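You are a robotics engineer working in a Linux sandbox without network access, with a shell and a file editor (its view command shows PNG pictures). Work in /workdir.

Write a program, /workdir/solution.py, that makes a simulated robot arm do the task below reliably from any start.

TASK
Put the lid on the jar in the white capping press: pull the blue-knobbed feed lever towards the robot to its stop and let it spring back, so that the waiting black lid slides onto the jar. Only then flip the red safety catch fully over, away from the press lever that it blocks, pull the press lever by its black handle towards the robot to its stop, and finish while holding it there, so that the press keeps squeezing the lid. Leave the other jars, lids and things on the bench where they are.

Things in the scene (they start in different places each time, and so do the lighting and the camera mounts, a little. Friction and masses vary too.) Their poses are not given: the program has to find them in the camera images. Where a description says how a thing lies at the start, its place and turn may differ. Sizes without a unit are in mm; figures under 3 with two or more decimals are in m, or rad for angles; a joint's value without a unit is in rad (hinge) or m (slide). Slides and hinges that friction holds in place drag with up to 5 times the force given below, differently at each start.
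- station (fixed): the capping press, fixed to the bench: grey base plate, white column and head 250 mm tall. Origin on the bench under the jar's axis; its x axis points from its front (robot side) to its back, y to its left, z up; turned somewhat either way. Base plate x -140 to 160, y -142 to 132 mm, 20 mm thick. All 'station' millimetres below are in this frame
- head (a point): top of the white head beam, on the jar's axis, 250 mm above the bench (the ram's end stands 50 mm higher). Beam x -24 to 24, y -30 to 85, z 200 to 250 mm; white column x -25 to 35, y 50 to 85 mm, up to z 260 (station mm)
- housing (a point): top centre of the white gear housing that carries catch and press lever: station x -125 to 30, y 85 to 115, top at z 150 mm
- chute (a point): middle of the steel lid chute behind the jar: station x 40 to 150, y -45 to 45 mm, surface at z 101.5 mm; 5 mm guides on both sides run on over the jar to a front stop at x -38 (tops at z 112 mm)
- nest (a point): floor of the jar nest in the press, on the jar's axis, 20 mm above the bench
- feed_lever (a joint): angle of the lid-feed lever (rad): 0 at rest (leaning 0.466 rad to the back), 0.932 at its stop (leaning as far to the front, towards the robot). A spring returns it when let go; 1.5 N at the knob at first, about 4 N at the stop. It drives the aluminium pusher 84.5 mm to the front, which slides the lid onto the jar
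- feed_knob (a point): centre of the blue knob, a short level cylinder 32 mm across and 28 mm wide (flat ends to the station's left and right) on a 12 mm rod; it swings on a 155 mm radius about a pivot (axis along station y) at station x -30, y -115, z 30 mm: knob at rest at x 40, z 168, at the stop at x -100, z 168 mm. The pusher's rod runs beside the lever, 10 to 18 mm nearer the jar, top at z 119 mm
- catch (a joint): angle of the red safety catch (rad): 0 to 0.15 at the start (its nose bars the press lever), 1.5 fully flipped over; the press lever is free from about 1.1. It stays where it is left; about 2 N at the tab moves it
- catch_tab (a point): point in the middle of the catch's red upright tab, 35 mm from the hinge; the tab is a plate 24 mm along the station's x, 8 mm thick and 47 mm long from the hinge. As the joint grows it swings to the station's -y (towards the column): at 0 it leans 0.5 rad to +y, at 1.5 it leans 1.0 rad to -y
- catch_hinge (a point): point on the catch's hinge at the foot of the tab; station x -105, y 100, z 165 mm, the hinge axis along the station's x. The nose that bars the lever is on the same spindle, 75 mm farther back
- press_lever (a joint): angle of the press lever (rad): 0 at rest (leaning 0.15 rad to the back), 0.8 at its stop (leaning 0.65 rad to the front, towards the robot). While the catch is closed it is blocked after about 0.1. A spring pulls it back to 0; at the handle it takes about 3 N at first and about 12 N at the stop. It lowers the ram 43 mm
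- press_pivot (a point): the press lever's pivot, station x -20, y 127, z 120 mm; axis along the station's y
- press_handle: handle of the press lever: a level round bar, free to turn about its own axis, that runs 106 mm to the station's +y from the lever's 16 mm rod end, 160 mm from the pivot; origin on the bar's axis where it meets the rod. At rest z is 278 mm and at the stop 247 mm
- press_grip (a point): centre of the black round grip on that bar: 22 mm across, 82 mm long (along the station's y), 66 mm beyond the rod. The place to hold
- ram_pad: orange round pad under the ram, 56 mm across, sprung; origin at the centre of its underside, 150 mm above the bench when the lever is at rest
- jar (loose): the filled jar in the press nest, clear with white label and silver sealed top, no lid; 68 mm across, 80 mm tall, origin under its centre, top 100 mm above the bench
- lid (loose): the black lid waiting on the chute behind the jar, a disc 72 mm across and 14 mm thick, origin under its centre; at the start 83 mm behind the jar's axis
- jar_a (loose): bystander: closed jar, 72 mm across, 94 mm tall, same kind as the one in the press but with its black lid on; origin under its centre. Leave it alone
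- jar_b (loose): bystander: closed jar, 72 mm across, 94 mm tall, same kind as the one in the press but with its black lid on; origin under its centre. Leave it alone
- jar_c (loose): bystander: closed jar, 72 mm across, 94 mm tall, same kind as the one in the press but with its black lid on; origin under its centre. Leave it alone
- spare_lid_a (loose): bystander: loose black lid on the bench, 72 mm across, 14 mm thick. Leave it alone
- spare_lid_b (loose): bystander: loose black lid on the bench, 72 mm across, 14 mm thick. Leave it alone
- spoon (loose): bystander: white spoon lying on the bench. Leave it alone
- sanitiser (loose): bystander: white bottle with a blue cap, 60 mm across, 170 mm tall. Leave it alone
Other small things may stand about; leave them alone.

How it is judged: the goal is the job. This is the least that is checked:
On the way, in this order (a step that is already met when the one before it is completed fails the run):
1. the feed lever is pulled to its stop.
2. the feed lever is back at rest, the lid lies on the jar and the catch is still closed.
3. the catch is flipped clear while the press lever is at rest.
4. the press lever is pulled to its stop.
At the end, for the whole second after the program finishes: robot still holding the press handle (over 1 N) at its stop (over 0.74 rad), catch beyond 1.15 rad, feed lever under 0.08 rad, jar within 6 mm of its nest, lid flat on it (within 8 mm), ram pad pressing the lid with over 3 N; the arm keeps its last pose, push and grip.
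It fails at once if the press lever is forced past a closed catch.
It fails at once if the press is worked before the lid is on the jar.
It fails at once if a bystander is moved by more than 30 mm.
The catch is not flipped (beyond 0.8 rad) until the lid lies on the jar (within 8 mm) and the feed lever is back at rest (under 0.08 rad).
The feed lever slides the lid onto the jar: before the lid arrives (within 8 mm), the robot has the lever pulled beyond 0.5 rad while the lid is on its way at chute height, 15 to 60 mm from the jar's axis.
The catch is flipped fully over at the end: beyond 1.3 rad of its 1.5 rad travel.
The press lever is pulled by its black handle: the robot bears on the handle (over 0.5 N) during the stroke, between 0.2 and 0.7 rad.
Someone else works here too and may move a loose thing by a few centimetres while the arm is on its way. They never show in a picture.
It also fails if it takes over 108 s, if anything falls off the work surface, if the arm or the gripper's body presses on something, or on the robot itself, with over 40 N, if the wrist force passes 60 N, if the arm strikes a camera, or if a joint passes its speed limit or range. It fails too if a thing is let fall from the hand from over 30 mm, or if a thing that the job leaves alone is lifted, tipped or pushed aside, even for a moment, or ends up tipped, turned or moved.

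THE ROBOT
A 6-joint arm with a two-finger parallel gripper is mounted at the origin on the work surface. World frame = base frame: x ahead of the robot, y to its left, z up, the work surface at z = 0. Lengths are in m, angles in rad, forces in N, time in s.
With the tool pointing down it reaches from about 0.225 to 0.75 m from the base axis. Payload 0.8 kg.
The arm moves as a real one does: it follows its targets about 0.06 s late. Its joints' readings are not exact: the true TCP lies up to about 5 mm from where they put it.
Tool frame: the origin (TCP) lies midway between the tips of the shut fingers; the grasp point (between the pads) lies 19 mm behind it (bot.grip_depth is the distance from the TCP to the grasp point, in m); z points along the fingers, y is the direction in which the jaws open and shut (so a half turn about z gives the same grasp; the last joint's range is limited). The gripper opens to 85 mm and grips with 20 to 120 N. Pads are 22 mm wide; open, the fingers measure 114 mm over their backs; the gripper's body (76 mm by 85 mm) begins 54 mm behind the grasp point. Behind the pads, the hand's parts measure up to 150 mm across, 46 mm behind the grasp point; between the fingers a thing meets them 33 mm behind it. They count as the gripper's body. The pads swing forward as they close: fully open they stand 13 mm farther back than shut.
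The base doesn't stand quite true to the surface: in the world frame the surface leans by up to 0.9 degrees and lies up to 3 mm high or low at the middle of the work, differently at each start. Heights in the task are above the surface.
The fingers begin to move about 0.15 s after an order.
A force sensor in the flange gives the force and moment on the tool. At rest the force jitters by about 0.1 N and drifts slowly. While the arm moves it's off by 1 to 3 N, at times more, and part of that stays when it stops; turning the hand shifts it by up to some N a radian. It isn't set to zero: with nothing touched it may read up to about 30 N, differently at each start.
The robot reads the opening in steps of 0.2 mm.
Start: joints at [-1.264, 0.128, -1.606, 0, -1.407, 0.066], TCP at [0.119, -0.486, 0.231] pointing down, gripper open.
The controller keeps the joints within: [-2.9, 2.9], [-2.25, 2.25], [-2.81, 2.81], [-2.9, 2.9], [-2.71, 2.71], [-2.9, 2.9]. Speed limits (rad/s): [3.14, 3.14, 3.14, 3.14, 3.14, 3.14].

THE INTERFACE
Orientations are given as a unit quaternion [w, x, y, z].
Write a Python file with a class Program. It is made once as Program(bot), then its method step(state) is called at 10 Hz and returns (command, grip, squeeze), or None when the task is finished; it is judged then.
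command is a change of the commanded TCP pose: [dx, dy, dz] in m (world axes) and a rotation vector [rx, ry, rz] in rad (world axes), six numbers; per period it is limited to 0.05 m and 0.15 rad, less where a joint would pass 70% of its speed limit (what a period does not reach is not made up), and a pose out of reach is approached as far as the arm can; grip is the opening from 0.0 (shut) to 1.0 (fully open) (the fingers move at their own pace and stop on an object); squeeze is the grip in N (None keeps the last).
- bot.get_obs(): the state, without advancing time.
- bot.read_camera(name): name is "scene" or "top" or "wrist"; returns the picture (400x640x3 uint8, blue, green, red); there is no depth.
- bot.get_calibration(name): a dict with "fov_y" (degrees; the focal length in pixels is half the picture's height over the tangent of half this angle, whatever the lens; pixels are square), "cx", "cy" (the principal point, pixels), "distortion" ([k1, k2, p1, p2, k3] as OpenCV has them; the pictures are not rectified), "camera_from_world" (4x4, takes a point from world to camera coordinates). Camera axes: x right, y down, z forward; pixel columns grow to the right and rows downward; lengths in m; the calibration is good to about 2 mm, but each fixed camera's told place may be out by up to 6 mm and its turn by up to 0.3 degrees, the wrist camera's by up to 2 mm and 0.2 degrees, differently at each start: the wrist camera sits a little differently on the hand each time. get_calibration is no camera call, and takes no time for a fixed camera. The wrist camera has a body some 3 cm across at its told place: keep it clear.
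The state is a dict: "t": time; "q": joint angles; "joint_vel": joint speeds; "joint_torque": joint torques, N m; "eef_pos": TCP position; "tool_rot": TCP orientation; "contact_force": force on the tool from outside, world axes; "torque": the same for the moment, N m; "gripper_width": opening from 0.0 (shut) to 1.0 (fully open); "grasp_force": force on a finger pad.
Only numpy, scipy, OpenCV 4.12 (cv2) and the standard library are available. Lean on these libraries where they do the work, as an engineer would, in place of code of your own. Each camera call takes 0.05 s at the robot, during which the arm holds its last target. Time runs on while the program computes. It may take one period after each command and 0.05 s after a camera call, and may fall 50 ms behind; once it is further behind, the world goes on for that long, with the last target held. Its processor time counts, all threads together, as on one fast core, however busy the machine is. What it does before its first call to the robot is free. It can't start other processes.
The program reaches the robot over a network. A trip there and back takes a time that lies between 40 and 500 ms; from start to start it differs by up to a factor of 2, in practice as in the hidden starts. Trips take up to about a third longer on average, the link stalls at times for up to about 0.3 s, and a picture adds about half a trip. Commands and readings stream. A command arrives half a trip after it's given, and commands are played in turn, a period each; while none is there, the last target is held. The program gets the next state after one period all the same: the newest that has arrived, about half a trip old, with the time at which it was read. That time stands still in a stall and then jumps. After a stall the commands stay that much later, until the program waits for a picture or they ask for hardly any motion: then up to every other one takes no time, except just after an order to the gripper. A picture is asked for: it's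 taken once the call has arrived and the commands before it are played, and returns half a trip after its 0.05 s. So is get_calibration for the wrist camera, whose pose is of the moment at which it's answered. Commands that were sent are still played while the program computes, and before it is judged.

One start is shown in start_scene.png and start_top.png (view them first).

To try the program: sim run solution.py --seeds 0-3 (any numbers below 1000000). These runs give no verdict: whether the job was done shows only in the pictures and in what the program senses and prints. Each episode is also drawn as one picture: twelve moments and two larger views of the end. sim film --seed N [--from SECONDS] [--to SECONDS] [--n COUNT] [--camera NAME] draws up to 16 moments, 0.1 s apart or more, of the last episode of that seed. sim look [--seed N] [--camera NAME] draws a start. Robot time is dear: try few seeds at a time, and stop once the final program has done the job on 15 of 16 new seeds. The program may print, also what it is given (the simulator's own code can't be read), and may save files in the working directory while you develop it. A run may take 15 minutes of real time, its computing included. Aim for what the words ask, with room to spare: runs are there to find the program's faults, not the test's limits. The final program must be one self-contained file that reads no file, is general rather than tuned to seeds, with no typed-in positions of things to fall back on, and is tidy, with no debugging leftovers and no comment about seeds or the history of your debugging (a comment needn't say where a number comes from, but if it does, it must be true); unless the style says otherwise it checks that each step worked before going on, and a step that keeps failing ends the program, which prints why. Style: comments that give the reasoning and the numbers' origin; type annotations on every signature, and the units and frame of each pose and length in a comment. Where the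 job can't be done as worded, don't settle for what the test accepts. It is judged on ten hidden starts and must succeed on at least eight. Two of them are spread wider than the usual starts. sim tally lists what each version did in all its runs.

View /workdir/start_scene.png

View /workdir/start_top.png

```bash
cd /workdir; ls -la; sim --help; sim run --help; sim look --help; sim film --help; python3 -V; nproc
```

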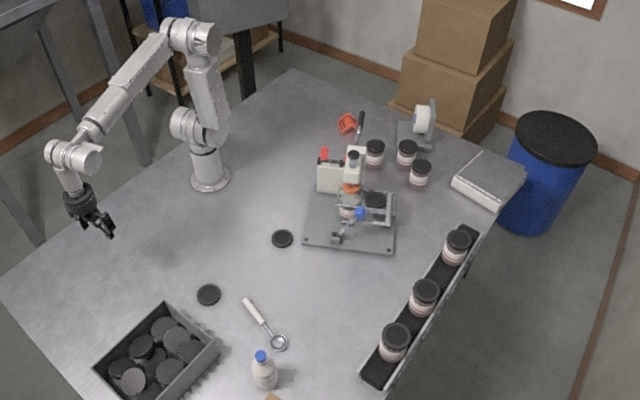

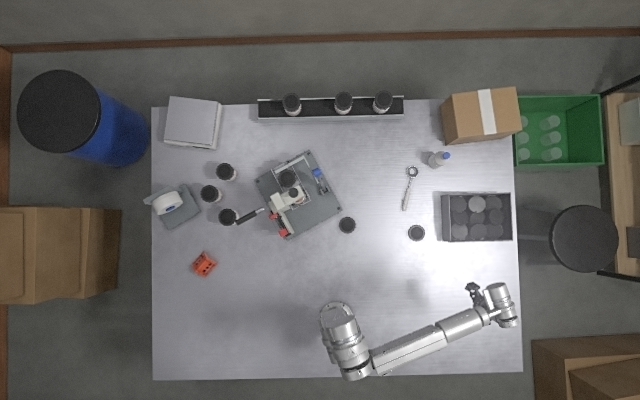

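```text
total 676
drwxr-xr-x  3 agent agent   4096 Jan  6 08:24 .
drwxr-xr-x 23 root  root    4096 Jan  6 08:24 ..
drwxr-xr-x  2 agent agent   4096 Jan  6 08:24 pics
-rw-r--r--  1 agent agent 356953 Jan  1  1970 start_scene.png
-rw-r--r--  1 agent agent 316278 Jan  1  1970 start_top.png
usage: sim [-h] {run,look,film,tally} ...

positional arguments:
  {run,look,film,tally}

options:
  -h, --help            show this help message and exit
usage: sim run [-h] [--seeds SEEDS] [--film] program

positional arguments:
  program

options:
  -h, --help     show this help message and exit
  --seeds SEEDS
  --film
usage: sim look [-h] [--seed SEED] [--camera CAMERA]

options:
  -h, --help       show this help message and exit
  --seed SEED
  --camera CAMERA
usage: sim film [-h] [--seed SEED] [--from START] [--to STOP] [--n N]
                [--camera CAMERA]

options:
  -h, --help       show this help message and exit
  --seed SEED
  --from START
  --to STOP
  --n N
  --camera CAMERA
Python 3.13.15
4
```

```bash
cd /workdir; for s in 0 1 2; do for c in top scene wrist; do sim look --seed $s --camera $c; done; done; ls -la pics; sim tally; python3 -c "import cv2,scipy,numpy;print(cv2.__version__,scipy.__version__,numpy.__version__)"; pip list 2>/dev/null
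```

```text
picture: /workdir/pics/look_1.png
picture: /workdir/pics/look_2.png
picture: /workdir/pics/look_3.png
picture: /workdir/pics/look_4.png
picture: /workdir/pics/look_5.png
picture: /workdir/pics/look_6.png
picture: /workdir/pics/look_7.png
picture: /workdir/pics/look_8.png
picture: /workdir/pics/look_9.png
total 2924
drwxr-xr-x 2 agent agent   4096 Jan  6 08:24 .
drwxr-xr-x 3 agent agent   4096 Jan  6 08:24 ..
-rw-r--r-- 1 agent agent 321688 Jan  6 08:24 look_1.png
-rw-r--r-- 1 agent agent 357747 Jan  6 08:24 look_2.png
-rw-r--r-- 1 agent agent 302182 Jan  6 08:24 look_3.png
-rw-r--r-- 1 agent agent 320838 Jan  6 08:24 look_4.png
-rw-r--r-- 1 agent agent 364771 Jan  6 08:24 look_5.png
-rw-r--r-- 1 agent agent 304576 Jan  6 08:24 look_6.png
-rw-r--r-- 1 agent agent 319795 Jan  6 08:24 look_7.png
-rw-r--r-- 1 agent agent 363468 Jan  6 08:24 look_8.png
-rw-r--r-- 1 agent agent 308224 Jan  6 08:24 look_9.png
no runs yet
4.12.0 1.16.1 2.3.5
```

```bash
cd /workdir; python3 -c "
import cv2,numpy as np
I=[cv2.imread(f'pics/look_{i}.png') for i in range(1,10)]
print(I[0].shape)
cv2.imwrite('m.png',np.vstack([np.hstack(I[i*3:i*3+3]) for i in range(3)]))
a=cv2.imread('start_scene.png')[90:270,270:450];b=cv2.imread('start_top.png')[120:270,210:360]
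cv2.imwrite('z.png',np.hstack([cv2.resize(a,(900,900),interpolation=cv2.INTER_CUBIC),cv2.resize(b,(900,900),interpolation=cv2.INTER_CUBIC)]))
"
```

View /workdir/m.png

View /workdir/z.png

```text
(400, 640, 3)
```

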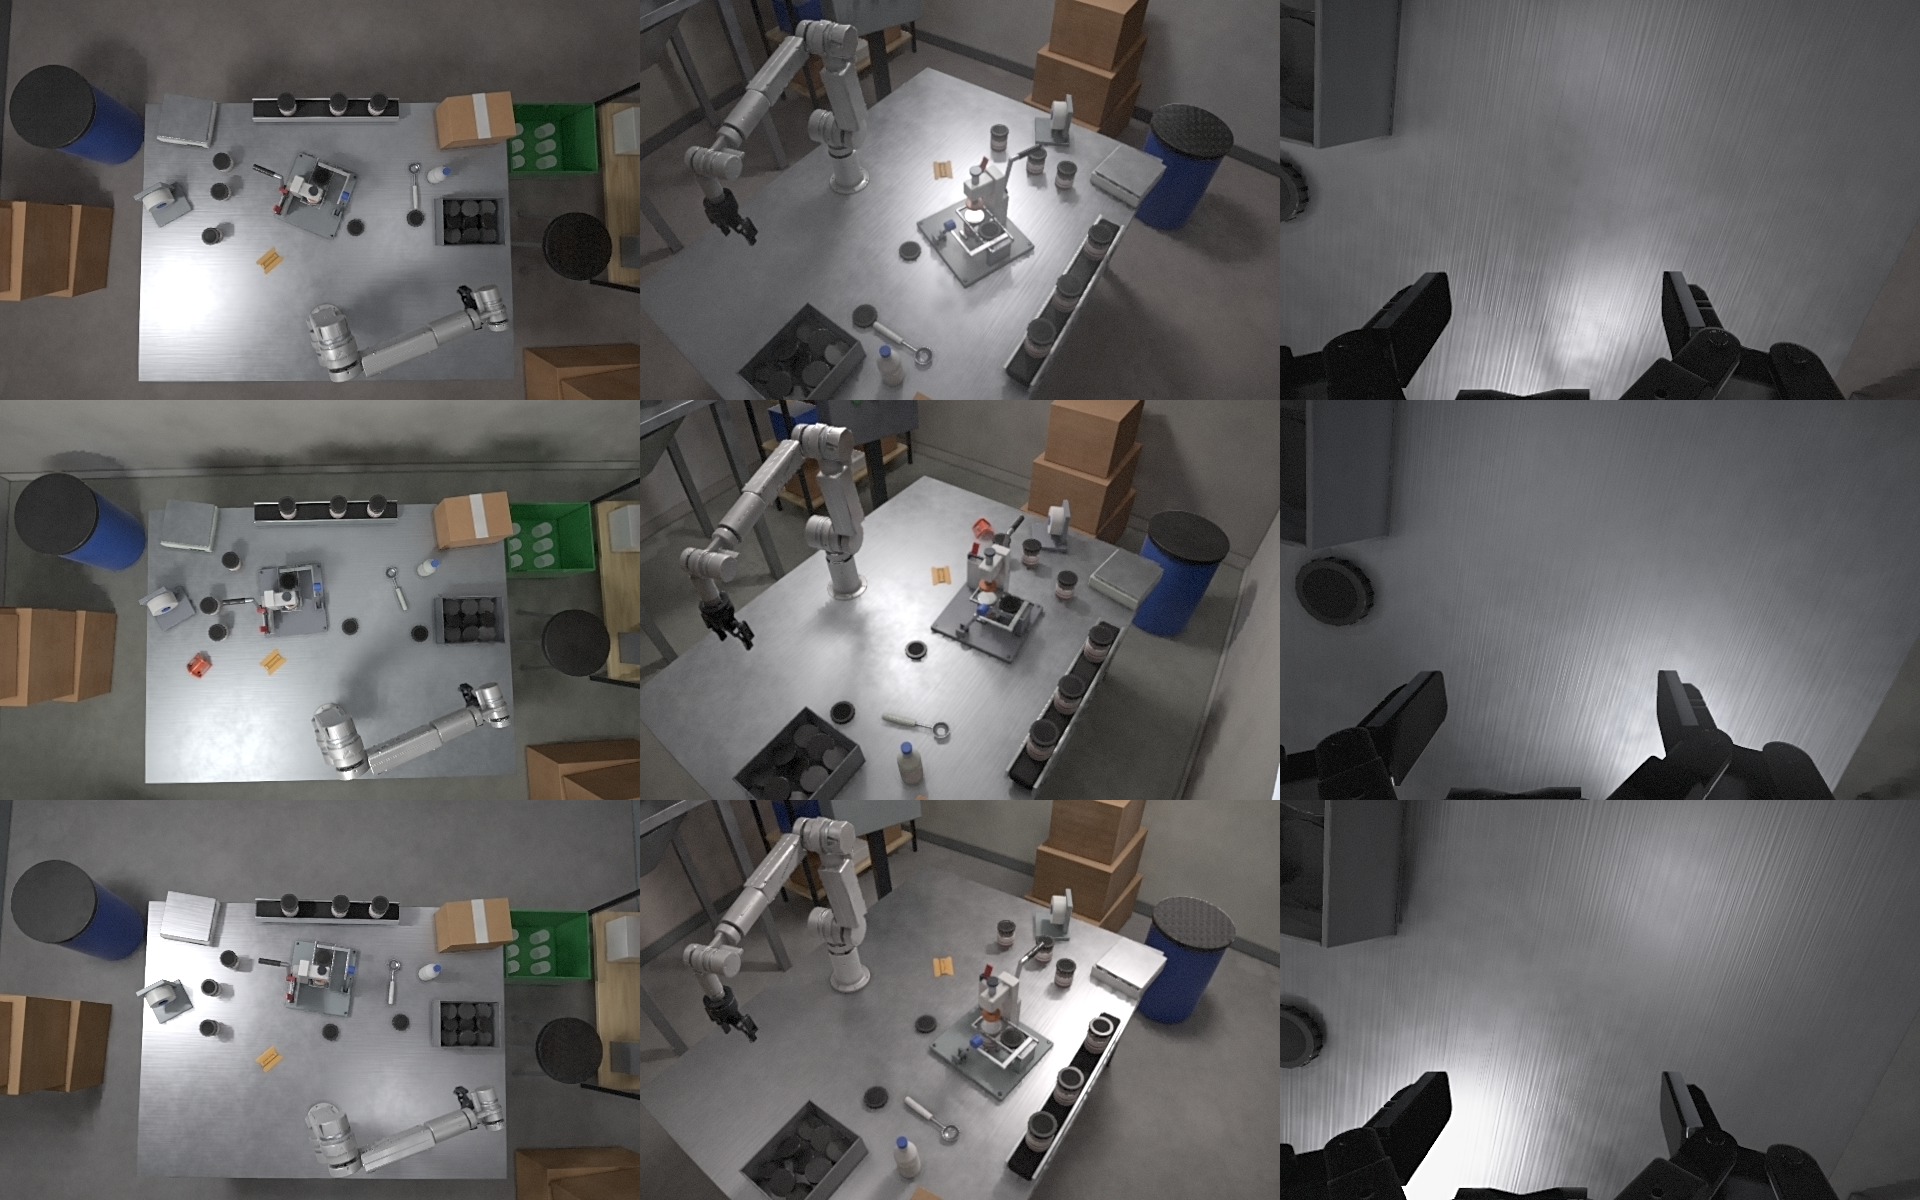

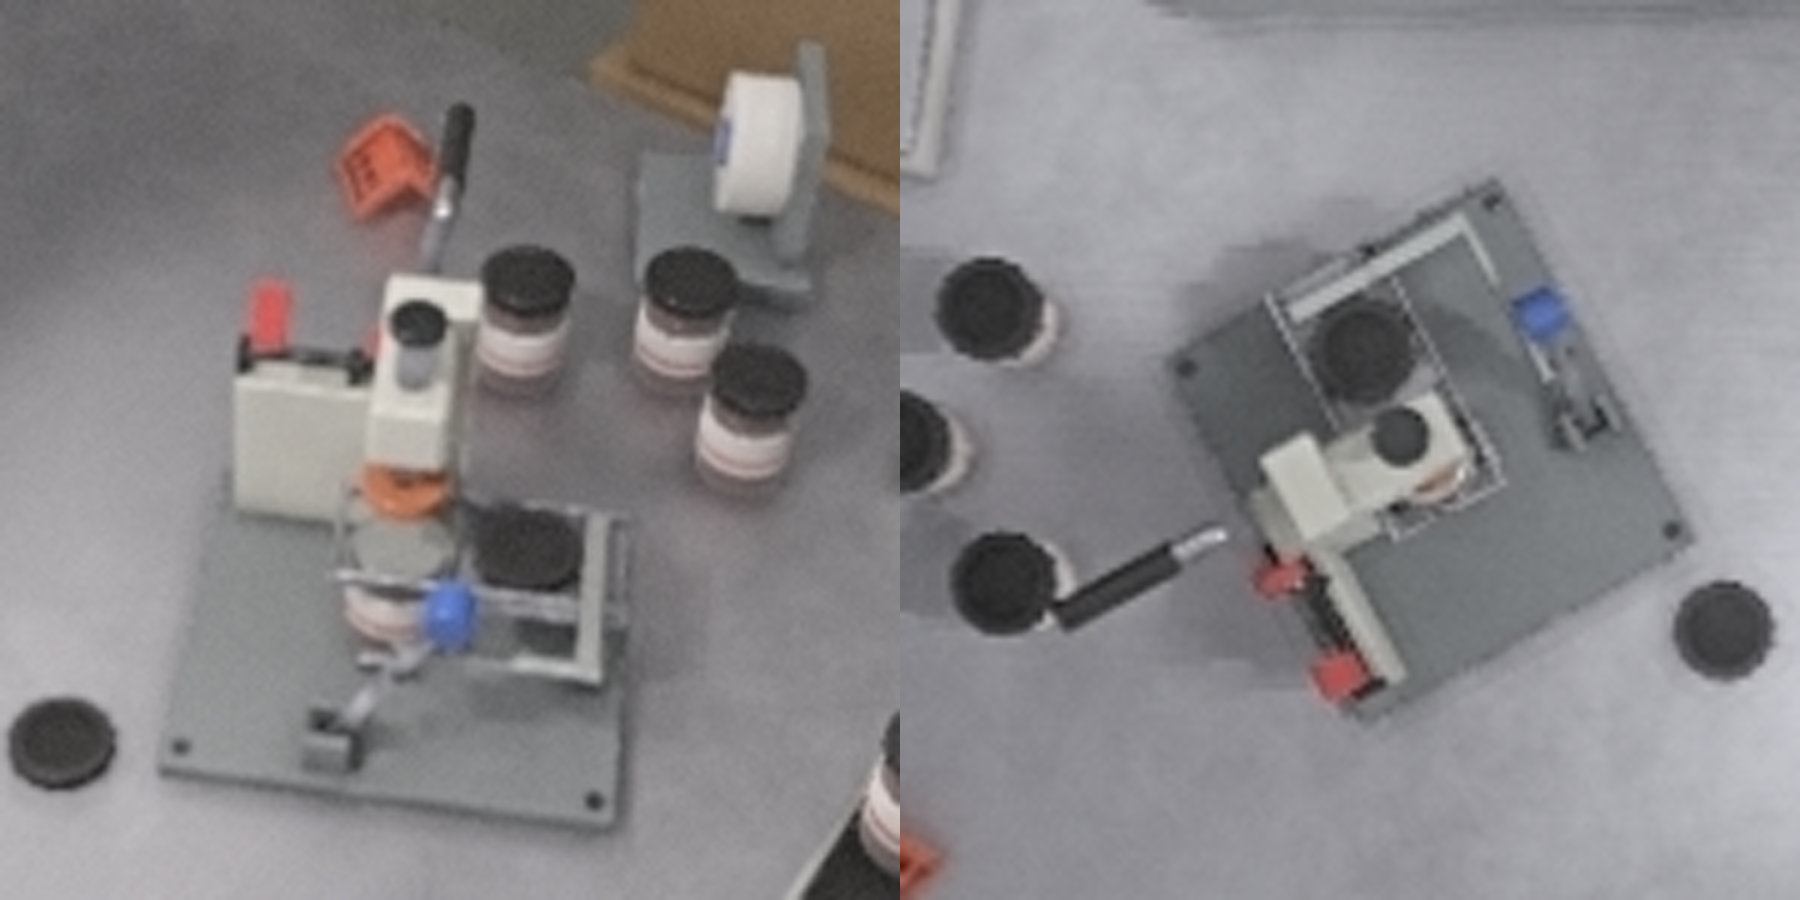

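```bash
cd /workdir; mkdir -p d; cat > probe0.py <<'E'
import numpy as np, pickle, time
class Program:
    def __init__(s,bot):
        s.b=bot
    def step(s,st):
        b=s.b
        d={'st':st,'gd':b.grip_depth}
        for c in ('top','scene','wrist'):
            d[c]=(b.read_camera(c),b.get_calibration(c))
            print(c,b.get_obs()['t'],d[c][1])
        print(st,b.grip_depth)
        pickle.dump(d,open(f'/workdir/d/s_{time.time_ns()}.pk','wb'))
        return None
E
sim run probe0.py --seeds 0-3; ls d
```

```text
seed 0: ran (2.65 s)
  peaks (forces smoothed over 0.04 s; joint_speed as a share of its limit): {'wrist_N': 0.01, 'joint_speed': 0.0}
  printed:
    top 0.25 {'fov_y': 56.28092285952277, 'cx': 318.6907081134354, 'cy': 201.35314089195927, 'distortion': array([-0.0196309,  0.       ,  0.       ,  0.       ,  0.       ]), 'camera_from_world': array([[-0.00735655, -0.99994862, -0.00697431,  0.03603024],
           [-0.99767769,  0.00781177, -0.06766246,  0.51268782],
           [ 0.06771346,  0.00646035, -0.99768389,  1.58969695],
           [ 0.        ,  0.        ,  0.        ,  1.        ]])}
    scene 0.6417 {'fov_y': 48.4994601665973, 'cx': 323.8880648275932, 'cy': 198.020804551891, 'distortion': array([-0.12738046,  0.        ,  0.        ,  0.        ,  0.        ]), 'camera_from_world': array([[ 0.82597061,  0.56369049,  0.00505767, -0.43092892],
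           [ 0.41444656, -0.60115431, -0.68326243, -0.05650232],
           [-0.38210809,  0.56645082, -0.73015538,  1.66520648],
           [ 0.        ,  0.        ,  0.        ,  1.        ]])}
    wrist 1.225 {'fov_y': 57.814157377782195, 'cx': 321.9375379337417, 'cy': 201.56887432510857, 'distortion': array([0.01927211, 0.        , 0.        , 0.        , 0.        ]), 'camera_from_world': array([[-9.71318779e-01, -2.37779224e-01, -9.33052745e-04,
            -1.83148058e-02],
           [-2.26815662e-01,  9.25340908e-01,  3.03807275e-01,
             4.38059948e-01],
           [-7.13756662e-02,  2.95305342e-01, -9.52733052e-01,
             5.30759741e-01],
           [ 0.00000000e+00,  0.00000000e+00,  0.00000000e+00,
             1.00000000e+00]])}
    {'t': 0.0, 'q': array([-1.26429768e+00,  1.28613020e-01, -1.60731351e+00,  1.40866813e-04,
           -1.40699889e+00,  6.58968335e-02]), 'joint_vel': array([ 0.0003753 , -0.00019862, -0.00106302, -0.00046777, -0.00044347,
           -0.00017508]), 'joint_torque': array([-4.69997632e-02, -1.54382790e+01,  1.27664904e+01, -5.23185764e-01,
            2.16332337e-02,  2.78245886e-03]), 'eef_pos': array([ 0.1191632 , -0.48523966,  0.23066104]), 'tool_rot': array([-4.33255484e-04,  7.86911185e-01, -6.17065911e-01, -5.11056813e-04]), 'contact_force': array([  8.15106772,  15.58814187, -26.10514768]), 'torque': array([ 0.54509417, -0.02374472,  0.15736324]), 'grasp_force': 0.0, 'gripper_width': 1.0004215456674472} 0.0187
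seed 1: ran (3.08 s)
  peaks (forces smoothed over 0.04 s; joint_speed as a share of its limit): {'wrist_N': 0.03, 'joint_speed': 0.0}
  printed:
    top 0.3333 {'fov_y': 56.28092285952277, 'cx': 318.6907081134354, 'cy': 201.35314089195927, 'distortion': array([-0.0196309,  0.       ,  0.       ,  0.       ,  0.       ]), 'camera_from_world': array([[-2.01821330e-02, -9.99794188e-01, -2.06484387e-03,
             5.87913811e-02],
           [-9.97796279e-01,  2.02722848e-02, -6.31792771e-02,
             5.08363321e-01],
           [ 6.32081331e-02,  7.85200957e-04, -9.98000058e-01,
             1.61151292e+00],
           [ 0.00000000e+00,  0.00000000e+00,  0.00000000e+00,
             1.00000000e+00]])}
    scene 0.8333 {'fov_y': 48.4994601665973, 'cx': 323.8880648275932, 'cy': 198.020804551891, 'distortion': array([-0.12738046,  0.        ,  0.        ,  0.        ,  0.        ]), 'camera_from_world': array([[ 0.83135506,  0.5557274 , -0.00397804, -0.43970704],
           [ 0.39212168, -0.59164711, -0.7044106 , -0.04326575],
           [-0.39381386,  0.58405544, -0.70978158,  1.64997163],
           [ 0.        ,  0.        ,  0.        ,  1.        ]])}
    wrist 1.65 {'fov_y': 57.814157377782195, 'cx': 321.9375379337417, 'cy': 201.56887432510857, 'distortion': array([0.01927211, 0.        , 0.        , 0.        , 0.        ]), 'camera_from_world': array([[-9.71321896e-01, -2.37766423e-01, -9.50217557e-04,
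            -1.83133830e-02],
           [-2.26838318e-01,  9.25465916e-01,  3.03409322e-01,
             4.38160351e-01],
           [-7.12611551e-02,  2.94923663e-01, -9.52859843e-01,
             5.30791102e-01],
           [ 0.00000000e+00,  0.00000000e+00,  0.00000000e+00,
             1.00000000e+00]])}
    {'t': 0.0, 'q': array([-1.26431186e+00,  1.28231049e-01, -1.60731324e+00,  1.28666707e-04,
           -1.40699584e+00,  6.59005588e-02]), 'joint_vel': array([-2.45316091e-05, -1.00818258e-04, -6.38470727e-04,  3.57231738e-04,
            1.12478742e-03,  8.48570027e-04]), 'joint_torque': array([ 1.92001704e-01, -1.77048604e+01,  1.27501681e+01, -4.93802098e-01,
            2.15218282e-02,  6.45620444e-03]), 'eef_pos': array([ 0.11915507, -0.48524948,  0.23085212]), 'tool_rot': array([-3.19627853e-04,  7.86906370e-01, -6.17072229e-01, -3.55378776e-04]), 'contact_force': array([  2.29972489, -14.9163934 ,  -6.7330699 ]), 'torque': array([ 0.05015972, -0.00813588,  0.05436546]), 'grasp_force': 0.0, 'gripper_width': 1.0004215456674472} 0.0187
seed 2: ran (2.45 s)
  peaks (forces smoothed over 0.04 s; joint_speed as a share of its limit): {'wrist_N': 0.02, 'joint_speed': 0.0}
  printed:
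    top 0.2667 {'fov_y': 56.28092285952277, 'cx': 318.6907081134354, 'cy': 201.35314089195927, 'distortion': array([-0.0196309,  0.       ,  0.       ,  0.       ,  0.       ]), 'camera_from_world': array([[ 0.01457528, -0.99984231,  0.01014471,  0.02328339],
           [-0.9970291 , -0.01530023, -0.07549091,  0.51691841],
           [ 0.07563422, -0.00901427, -0.99709488,  1.60989503],
           [ 0.        ,  0.        ,  0.        ,  1.        ]])}
    scene 0.575 {'fov_y': 48.4994601665973, 'cx': 323.8880648275932, 'cy': 198.020804551891, 'distortion': array([-0.12738046,  0.        ,  0.        ,  0.        ,  0.        ]), 'camera_from_world': array([[ 0.82748944,  0.56141479, -0.00864001, -0.43349656],
           [ 0.40593438, -0.60881077, -0.68159132, -0.07145738],
           [-0.38791558,  0.56050234, -0.73168205,  1.65972699],
           [ 0.        ,  0.        ,  0.        ,  1.        ]])}
    wrist 1.0583 {'fov_y': 57.814157377782195, 'cx': 321.9375379337417, 'cy': 201.56887432510857, 'distortion': array([0.01927211, 0.        , 0.        , 0.        , 0.        ]), 'camera_from_world': array([[-0.97131761, -0.23778362, -0.0010236 , -0.01826499],
           [-0.22694066,  0.92572305,  0.30254713,  0.43869668],
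           [-0.07099318,  0.29410165, -0.95313388,  0.53091888],
           [ 0.        ,  0.        ,  0.        ,  1.        ]])}
    {'t': 0.0, 'q': array([-1.26429114e+00,  1.28229990e-01, -1.60642437e+00,  1.42971798e-04,
           -1.40700130e+00,  6.59017739e-02]), 'joint_vel': array([-0.00065569, -0.00101087,  0.00074394,  0.00041296, -0.00139225,
           -0.00087321]), 'joint_torque': array([-1.02562886e-01, -1.75971659e+01,  1.39533723e+01, -5.30199884e-01,
            2.68559002e-02, -4.95299406e-03]), 'eef_pos': array([ 0.11926998, -0.48556415,  0.23125392]), 'tool_rot': array([-7.60081500e-05,  7.86911774e-01, -6.17065518e-01,  1.37684680e-05]), 'contact_force': array([ -0.61013349,  -5.63822729, -22.41757216]), 'torque': array([ 0.09354342, -0.34363489,  0.08573199]), 'grasp_force': 0.0, 'gripper_width': 1.0004215456674472} 0.0187
seed 3: ran (3.0 s)
  peaks (forces smoothed over 0.04 s; joint_speed as a share of its limit): {'wrist_N': 0.02, 'joint_speed': 0.0}
  printed:
    top 0.3167 {'fov_y': 56.28092285952277, 'cx': 318.6907081134354, 'cy': 201.35314089195927, 'distortion': array([-0.0196309,  0.       ,  0.       ,  0.       ,  0.       ]), 'camera_from_world': array([[ 0.02353089, -0.99967202, -0.01010723,  0.04641241],
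           [-0.99772341, -0.02284349, -0.06345219,  0.49036186],
           [ 0.06320049,  0.01157731, -0.9979337 ,  1.61361656],
           [ 0.        ,  0.        ,  0.        ,  1.        ]])}
    scene 0.8333 {'fov_y': 48.4994601665973, 'cx': 323.8880648275932, 'cy': 198.020804551891, 'distortion': array([-0.12738046,  0.        ,  0.        ,  0.        ,  0.        ]), 'camera_from_world': array([[ 0.82322787,  0.56761004,  0.01071087, -0.42996087],
           [ 0.42489004, -0.60350314, -0.67472395, -0.08656241],
           [-0.37651605,  0.5600025 , -0.73799246,  1.66176294],
           [ 0.        ,  0.        ,  0.        ,  1.        ]])}
    wrist 1.55 {'fov_y': 57.814157377782195, 'cx': 321.9375379337417, 'cy': 201.56887432510857, 'distortion': array([0.01927211, 0.        , 0.        , 0.        , 0.        ]), 'camera_from_world': array([[-9.71316197e-01, -2.37789619e-01, -9.70523031e-04,
            -1.83003508e-02],
           [-2.26866452e-01,  9.25459218e-01,  3.03408716e-01,
             4.38160745e-01],
           [-7.12492633e-02,  2.94925979e-01, -9.52860016e-01,
             5.30790018e-01],
           [ 0.00000000e+00,  0.00000000e+00,  0.00000000e+00,
             1.00000000e+00]])}
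    {'t': 0.0, 'q': array([-1.26428376e+00,  1.28230361e-01, -1.60731302e+00,  1.50183848e-04,
           -1.40699237e+00,  6.58998187e-02]), 'joint_vel': array([-0.00052172,  0.00032443,  0.00016028,  0.00019488, -0.00055741,
           -0.00024754]), 'joint_torque': array([-2.36106249e-01, -1.77853369e+01,  1.27315720e+01, -5.40763374e-01,
            1.01212405e-02, -9.63416013e-04]), 'eef_pos': array([ 0.11917514, -0.48524514,  0.23085164]), 'tool_rot': array([-3.27149863e-04,  7.86914185e-01, -6.17062264e-01, -3.47585172e-04]), 'contact_force': array([7.37464308, 0.02182704, 0.78924984]), 'torque': array([-0.01629913, -0.09257092,  0.06907839]), 'grasp_force': 0.0, 'gripper_width': 1.0004215456674472} 0.0187
4 run
s_1799223914047442749.pk
s_1799223914164474469.pk
s_1799223914579199601.pk
s_1799223915880026906.pk
```

```bash
cd /workdir; cat > a.py <<'E'
import pickle,glob,numpy as np
from scipy.spatial.transform import Rotation as R
np.set_printoptions(precision=4,suppress=True)
for f in sorted(glob.glob('d/s_*')):
    d=pickle.load(open(f,'rb'));st=d['st']
    T=np.eye(4);T[:3,:3]=R.from_quat(st['tool_rot'],scalar_first=True).as_matrix();T[:3,3]=st['eef_pos']
    print(T);print(np.linalg.inv(T)@np.linalg.inv(d['wrist'][1]['camera_from_world']))
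    for c in('top','scene'):print(np.linalg.inv(d[c][1]['camera_from_world'])[:3,3])
E
python3 a.py; ls pics
```

```text
[[ 0.2385 -0.9712 -0.0003  0.1192]
 [-0.9712 -0.2385  0.0013 -0.4852]
 [-0.0013 -0.0001 -1.      0.2307]
 [ 0.      0.      0.      1.    ]]
[[-0.0007 -0.9531 -0.3025  0.0787]
 [ 1.     -0.0004 -0.0011  0.0191]
 [ 0.0009 -0.3025  0.9531 -0.142 ]
 [ 0.      0.      0.      1.    ]]
[0.4041 0.0218 1.621 ]
[ 1.0156 -0.7343  1.1794]
[[ 0.2385 -0.9712  0.0001  0.1193]
 [-0.9712 -0.2385  0.0001 -0.4856]
 [-0.0001 -0.0001 -1.      0.2313]
 [ 0.      0.      0.      1.    ]]
[[-0.0007 -0.9532 -0.3025  0.0787]
 [ 1.     -0.0004 -0.0011  0.0191]
 [ 0.0009 -0.3025  0.9532 -0.142 ]
 [ 0.      0.      0.      1.    ]]
[0.3933 0.0457 1.644 ]
[ 1.0316 -0.7304  1.1619]
[[ 0.2384 -0.9712 -0.0002  0.1192]
 [-0.9712 -0.2384  0.0009 -0.4852]
 [-0.001  -0.0001 -1.      0.2309]
 [ 0.      0.      0.      1.    ]]
[[-0.0007 -0.9531 -0.3025  0.0787]
 [ 1.     -0.0004 -0.0011  0.0191]
 [ 0.0009 -0.3025  0.9531 -0.142 ]
 [ 0.      0.      0.      1.    ]]
[0.4066 0.0472 1.6405]
[ 1.0323 -0.7449  1.1389]
[[ 0.2385 -0.9712 -0.0001  0.1192]
 [-0.9711 -0.2385  0.0009 -0.4852]
 [-0.001  -0.0001 -1.      0.2309]
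 [ 0.      0.      0.      1.    ]]
[[-0.0007 -0.9531 -0.3025  0.0787]
 [ 1.     -0.0004 -0.0011  0.0191]
 [ 0.0009 -0.3025  0.9531 -0.142 ]
 [ 0.      0.      0.      1.    ]]
[0.3862 0.0389 1.6419]
[ 1.0164 -0.7388  1.1726]
look_1.png
look_2.png
look_3.png
look_4.png
look_5.png
look_6.png
look_7.png
look_8.png
look_9.png
```

```bash
cd /workdir; cat > coarse.py <<'E'
import numpy as np, cv2
from scipy.spatial.transform import Rotation
class View:
    def __init__(s,img,cal):
        s.img=img; f=img.shape[0]/2/np.tan(np.radians(cal['fov_y'])/2)
        s.K=np.array([[f,0,cal['cx']],[0,f,cal['cy']],[0,0,1]]); s.D=np.asarray(cal['distortion'],float)
        s.T=np.asarray(cal['camera_from_world']); s.eye=-s.T[:3,:3].T@s.T[:3,3]
    def project(s,P):
        P=np.asarray(P,float); c=P.reshape(-1,3)@s.T[:3,:3].T+s.T[:3,3]
        return cv2.projectPoints(c,np.zeros(3),np.zeros(3),s.K,s.D)[0].reshape(P.shape[:-1]+(2,))
    def at(s,px,z):
        n=cv2.undistortPoints(np.array(px,float).reshape(1,1,2),s.K,s.D).ravel()
        d=s.T[:3,:3].T@[n[0],n[1],1]; return s.eye+d*(z-s.eye[2])/d[2]
def mask(img,c):
    h=cv2.cvtColor(img,cv2.COLOR_BGR2HSV);H,S,V=[h[...,i].astype(int) for i in range(3)]
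    if c=='blue': return (H>100)&(H<130)&(S>100)&(V>50)
    if c=='red': return ((H<6)|(H>170))&(S>100)&(V>50)
    if c=='orange': return (H>=6)&(H<20)&(S>110)&(V>50)
def blobs(m,lo,hi):
    n,l,st,c=cv2.connectedComponentsWithStats(m.astype(np.uint8))
    return [c[i] for i in range(1,n) if lo<=st[i,4]<=hi]
KN=np.array([.04,-.115,.168]);TAB=np.array([-.105,.115,.197])
def coarse(top,sc):
    out=[]
    for b in blobs(mask(top.img,'blue'),10,300):
        for r in blobs(mask(top.img,'red'),8,300):
            k=top.at(b,KN[2]);t=top.at(r,TAB[2]);d=(t-k)[:2];m=(TAB-KN)[:2]
            yaw=np.arctan2(d[1],d[0])-np.arctan2(m[1],m[0]);yaw=(yaw+np.pi)%(2*np.pi)-np.pi
            e=abs(np.linalg.norm(d)-np.linalg.norm(m))
            if abs(yaw)<1.2 and e<.025:
                o=(k+t)/2-Rotation.from_euler('z',yaw).apply((KN+TAB)/2)
                out.append((e,o,yaw))
    return sorted(out,key=lambda a:a[0])
if __name__=='__main__':
    import pickle,glob
    for f in sorted(glob.glob('d/s_*')):
        d=pickle.load(open(f,'rb'));print(coarse(View(*d['top']),View(*d['scene'])))
E
python3 coarse.py
(sed '/^if __name__/,$d' coarse.py; cat <<'E'
import pickle,time
class Program:
    def __init__(s,bot):
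        s.b=bot;s.g=s.run();s.log=[];s.pics=[];s.grip=1.0
    def step(s,st):
        s.st=st;s.log.append(st)
        c=next(s.g,None)
        if c is None:
            pickle.dump((s.log,s.pics),open(f'/workdir/d/v_{time.time_ns()}.pk','wb'));return None
        return c,s.grip,20
    def move(s,p,R):
        p0=s.st['eef_pos'];R0=Rotation.from_quat(s.st['tool_rot'],scalar_first=True)
        rv=(R*R0.inv()).as_rotvec();d=p-p0
        n=int(max(np.linalg.norm(d)/.025,np.linalg.norm(rv)/.07,2))+2
        u=np.diff((1-np.cos(np.linspace(0,np.pi,n+1)))/2)
        for a in u: yield np.r_[d*a,rv*a]
        s.b.get_calibration('wrist')
        for i in range(3): yield np.zeros(6)
        print(round(s.st['t'],2),'err',(s.st['eef_pos']-p).round(4),s.st['q'].round(2),s.st['contact_force'].round(1))
    def pic(s,c='wrist'):
        s.pics.append((s.b.read_camera(c),s.b.get_calibration(c)));return View(*s.pics[-1])
    def run(s):
        e,o,yaw=coarse(s.pic('top'),s.pic('scene'))[0];print(o,yaw)
        S=Rotation.from_euler('z',yaw)
        def ori(t,spin=0,roll=0): return S*Rotation.from_euler('x',roll)*Rotation.from_euler('y',-t)*Rotation.from_euler('z',spin)*Rotation.from_euler('x',np.pi)
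        yield from s.move(np.array([.3,-.35,.40]),Rotation.from_euler('z',-.8)*Rotation.from_euler('x',np.pi))
        for p,R in [((-.08,-.115,.30),ori(.3,0,.3)),((-.06,0.02,.40),ori(.3)),((-.12,.12,.33),ori(.3)),((-.05,.19,.37),ori(.3,-np.pi/2))]:
            yield from s.move(o+S.apply(p),R); s.pic()
E
) > probe1.py; sim run probe1.py --seeds 0-1
```

```text
[(np.float64(0.006153639792722432), array([0.53034919, 0.04747598, 0.        ]), np.float64(-0.37253594393450395))]
[(np.float64(0.004433538667446335), array([0.6100181 , 0.02342386, 0.        ]), np.float64(-0.12337398509887398))]
[(np.float64(0.006537302398522515), array([ 5.10881951e-01,  1.60674240e-01, -2.77555756e-17]), np.float64(0.09673888948892007))]
[(np.float64(0.006461629869541907), array([ 0.53229516, -0.05669075,  0.        ]), np.float64(-0.24502501963866052))]
seed 0: ran (14.02 s)
  peaks (forces smoothed over 0.04 s; joint_speed as a share of its limit): {'wrist_N': 2.42, 'joint_speed': 0.34}
  printed:
    [0.53034919 0.04747598 0.        ] -0.37253594393450395
    2.48 err [ 0.0002 -0.0001  0.0007] [-0.79  0.03 -1.34  0.   -1.77  0.01] [  3.6  15.4 -26.8]
    4.66 err [-0.0003 -0.0001 -0.0003] [-0.15 -0.43 -1.98  0.23 -1.23  0.23] [  1.7  13.8 -27.4]
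    6.57 err [ 0.0002 -0.0001  0.0005] [ 0.37 -0.1  -1.52 -0.2  -1.5   0.73] [  1.7  13.4 -28.4]
    8.41 err [-0.0003 -0.0003 -0.0005] [ 0.63 -0.04 -1.62 -0.26 -1.4   1.02] [  1.5  13.1 -27.8]
    12.0 err [0.0004 0.0003 0.0002] [ 0.59  0.25 -1.22 -0.25 -1.5   2.53] [ 12.1  13.5 -25.3]
seed 1: ran (15.79 s)
  peaks (forces smoothed over 0.04 s; joint_speed as a share of its limit): {'wrist_N': 2.36, 'joint_speed': 0.38}
  printed:
    [ 5.10881951e-01  1.60674240e-01 -2.77555756e-17] 0.09673888948892007
    2.75 err [ 0.0002 -0.0002  0.0007] [-0.79  0.03 -1.34  0.   -1.77  0.01] [  3.8 -12.5  -7. ]
    5.31 err [-0.0003 -0.0001 -0.0002] [-0.07 -0.26 -1.85  0.35 -1.31 -0.17] [ 2.5 -9.9 -4.8]
    7.53 err [ 0.0004 -0.0003 -0.0001] [ 0.51 -0.15 -1.56 -0.12 -1.46  0.41] [ 2.  -8.4 -5.8]
    9.68 err [-0.0004 -0.0002 -0.0001] [ 0.81 -0.19 -1.75 -0.2  -1.36  0.74] [ 2.8 -8.6 -5.3]
    13.6 err [0.0002 0.0005 0.0001] [ 0.83  0.09 -1.4  -0.2  -1.43  2.31] [  0.7 -15.2  -6.1]
seed 0 drawn, picture: /workdir/pics/film_6_0.png
seed 1 drawn, picture: /workdir/pics/film_6_1.png
2 run
```

```bash
cd /workdir; cat > a.py <<'E'
import pickle,glob,numpy as np,cv2
from scipy.spatial.transform import Rotation as R
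from scipy.optimize import least_squares
np.set_printoptions(precision=4,suppress=True)
L=[]
for k,f in enumerate(sorted(glob.glob('d/v_*'))):
    log,p=pickle.load(open(f,'rb'));L+=log
    I=[cv2.resize(a[0],None,fx=1.5,fy=1.5,interpolation=cv2.INTER_CUBIC) for a in p[2:]]
    cv2.imwrite(f'm{k}.png',np.vstack([np.hstack(I[:2]),np.hstack(I[2:])]))
def fk(q,a):
    r=R.from_euler('z',q[0]);p=r.apply([a[0],0,a[1]]);r=r*R.from_euler('y',q[1]);p=p+r.apply([0,0,a[2]])
    r=r*R.from_euler('y',-q[2]);p=p+r.apply([a[3],0,a[4]]);r=r*R.from_euler('z',q[3])*R.from_euler('y',-q[4]);return p+r.apply([0,0,a[5]])
s=least_squares(lambda a:np.concatenate([fk(x['q'],a)-x['eef_pos'] for x in L[::3]]),np.ones(6)*.2);print(s.x,abs(s.fun).max())
E
python3 a.py
```

View /workdir/m0.png

View /workdir/m1.png

```text
[-0.0076  0.2654  0.3839  0.0009  0.4619  0.3386] 0.04188770983184067
```

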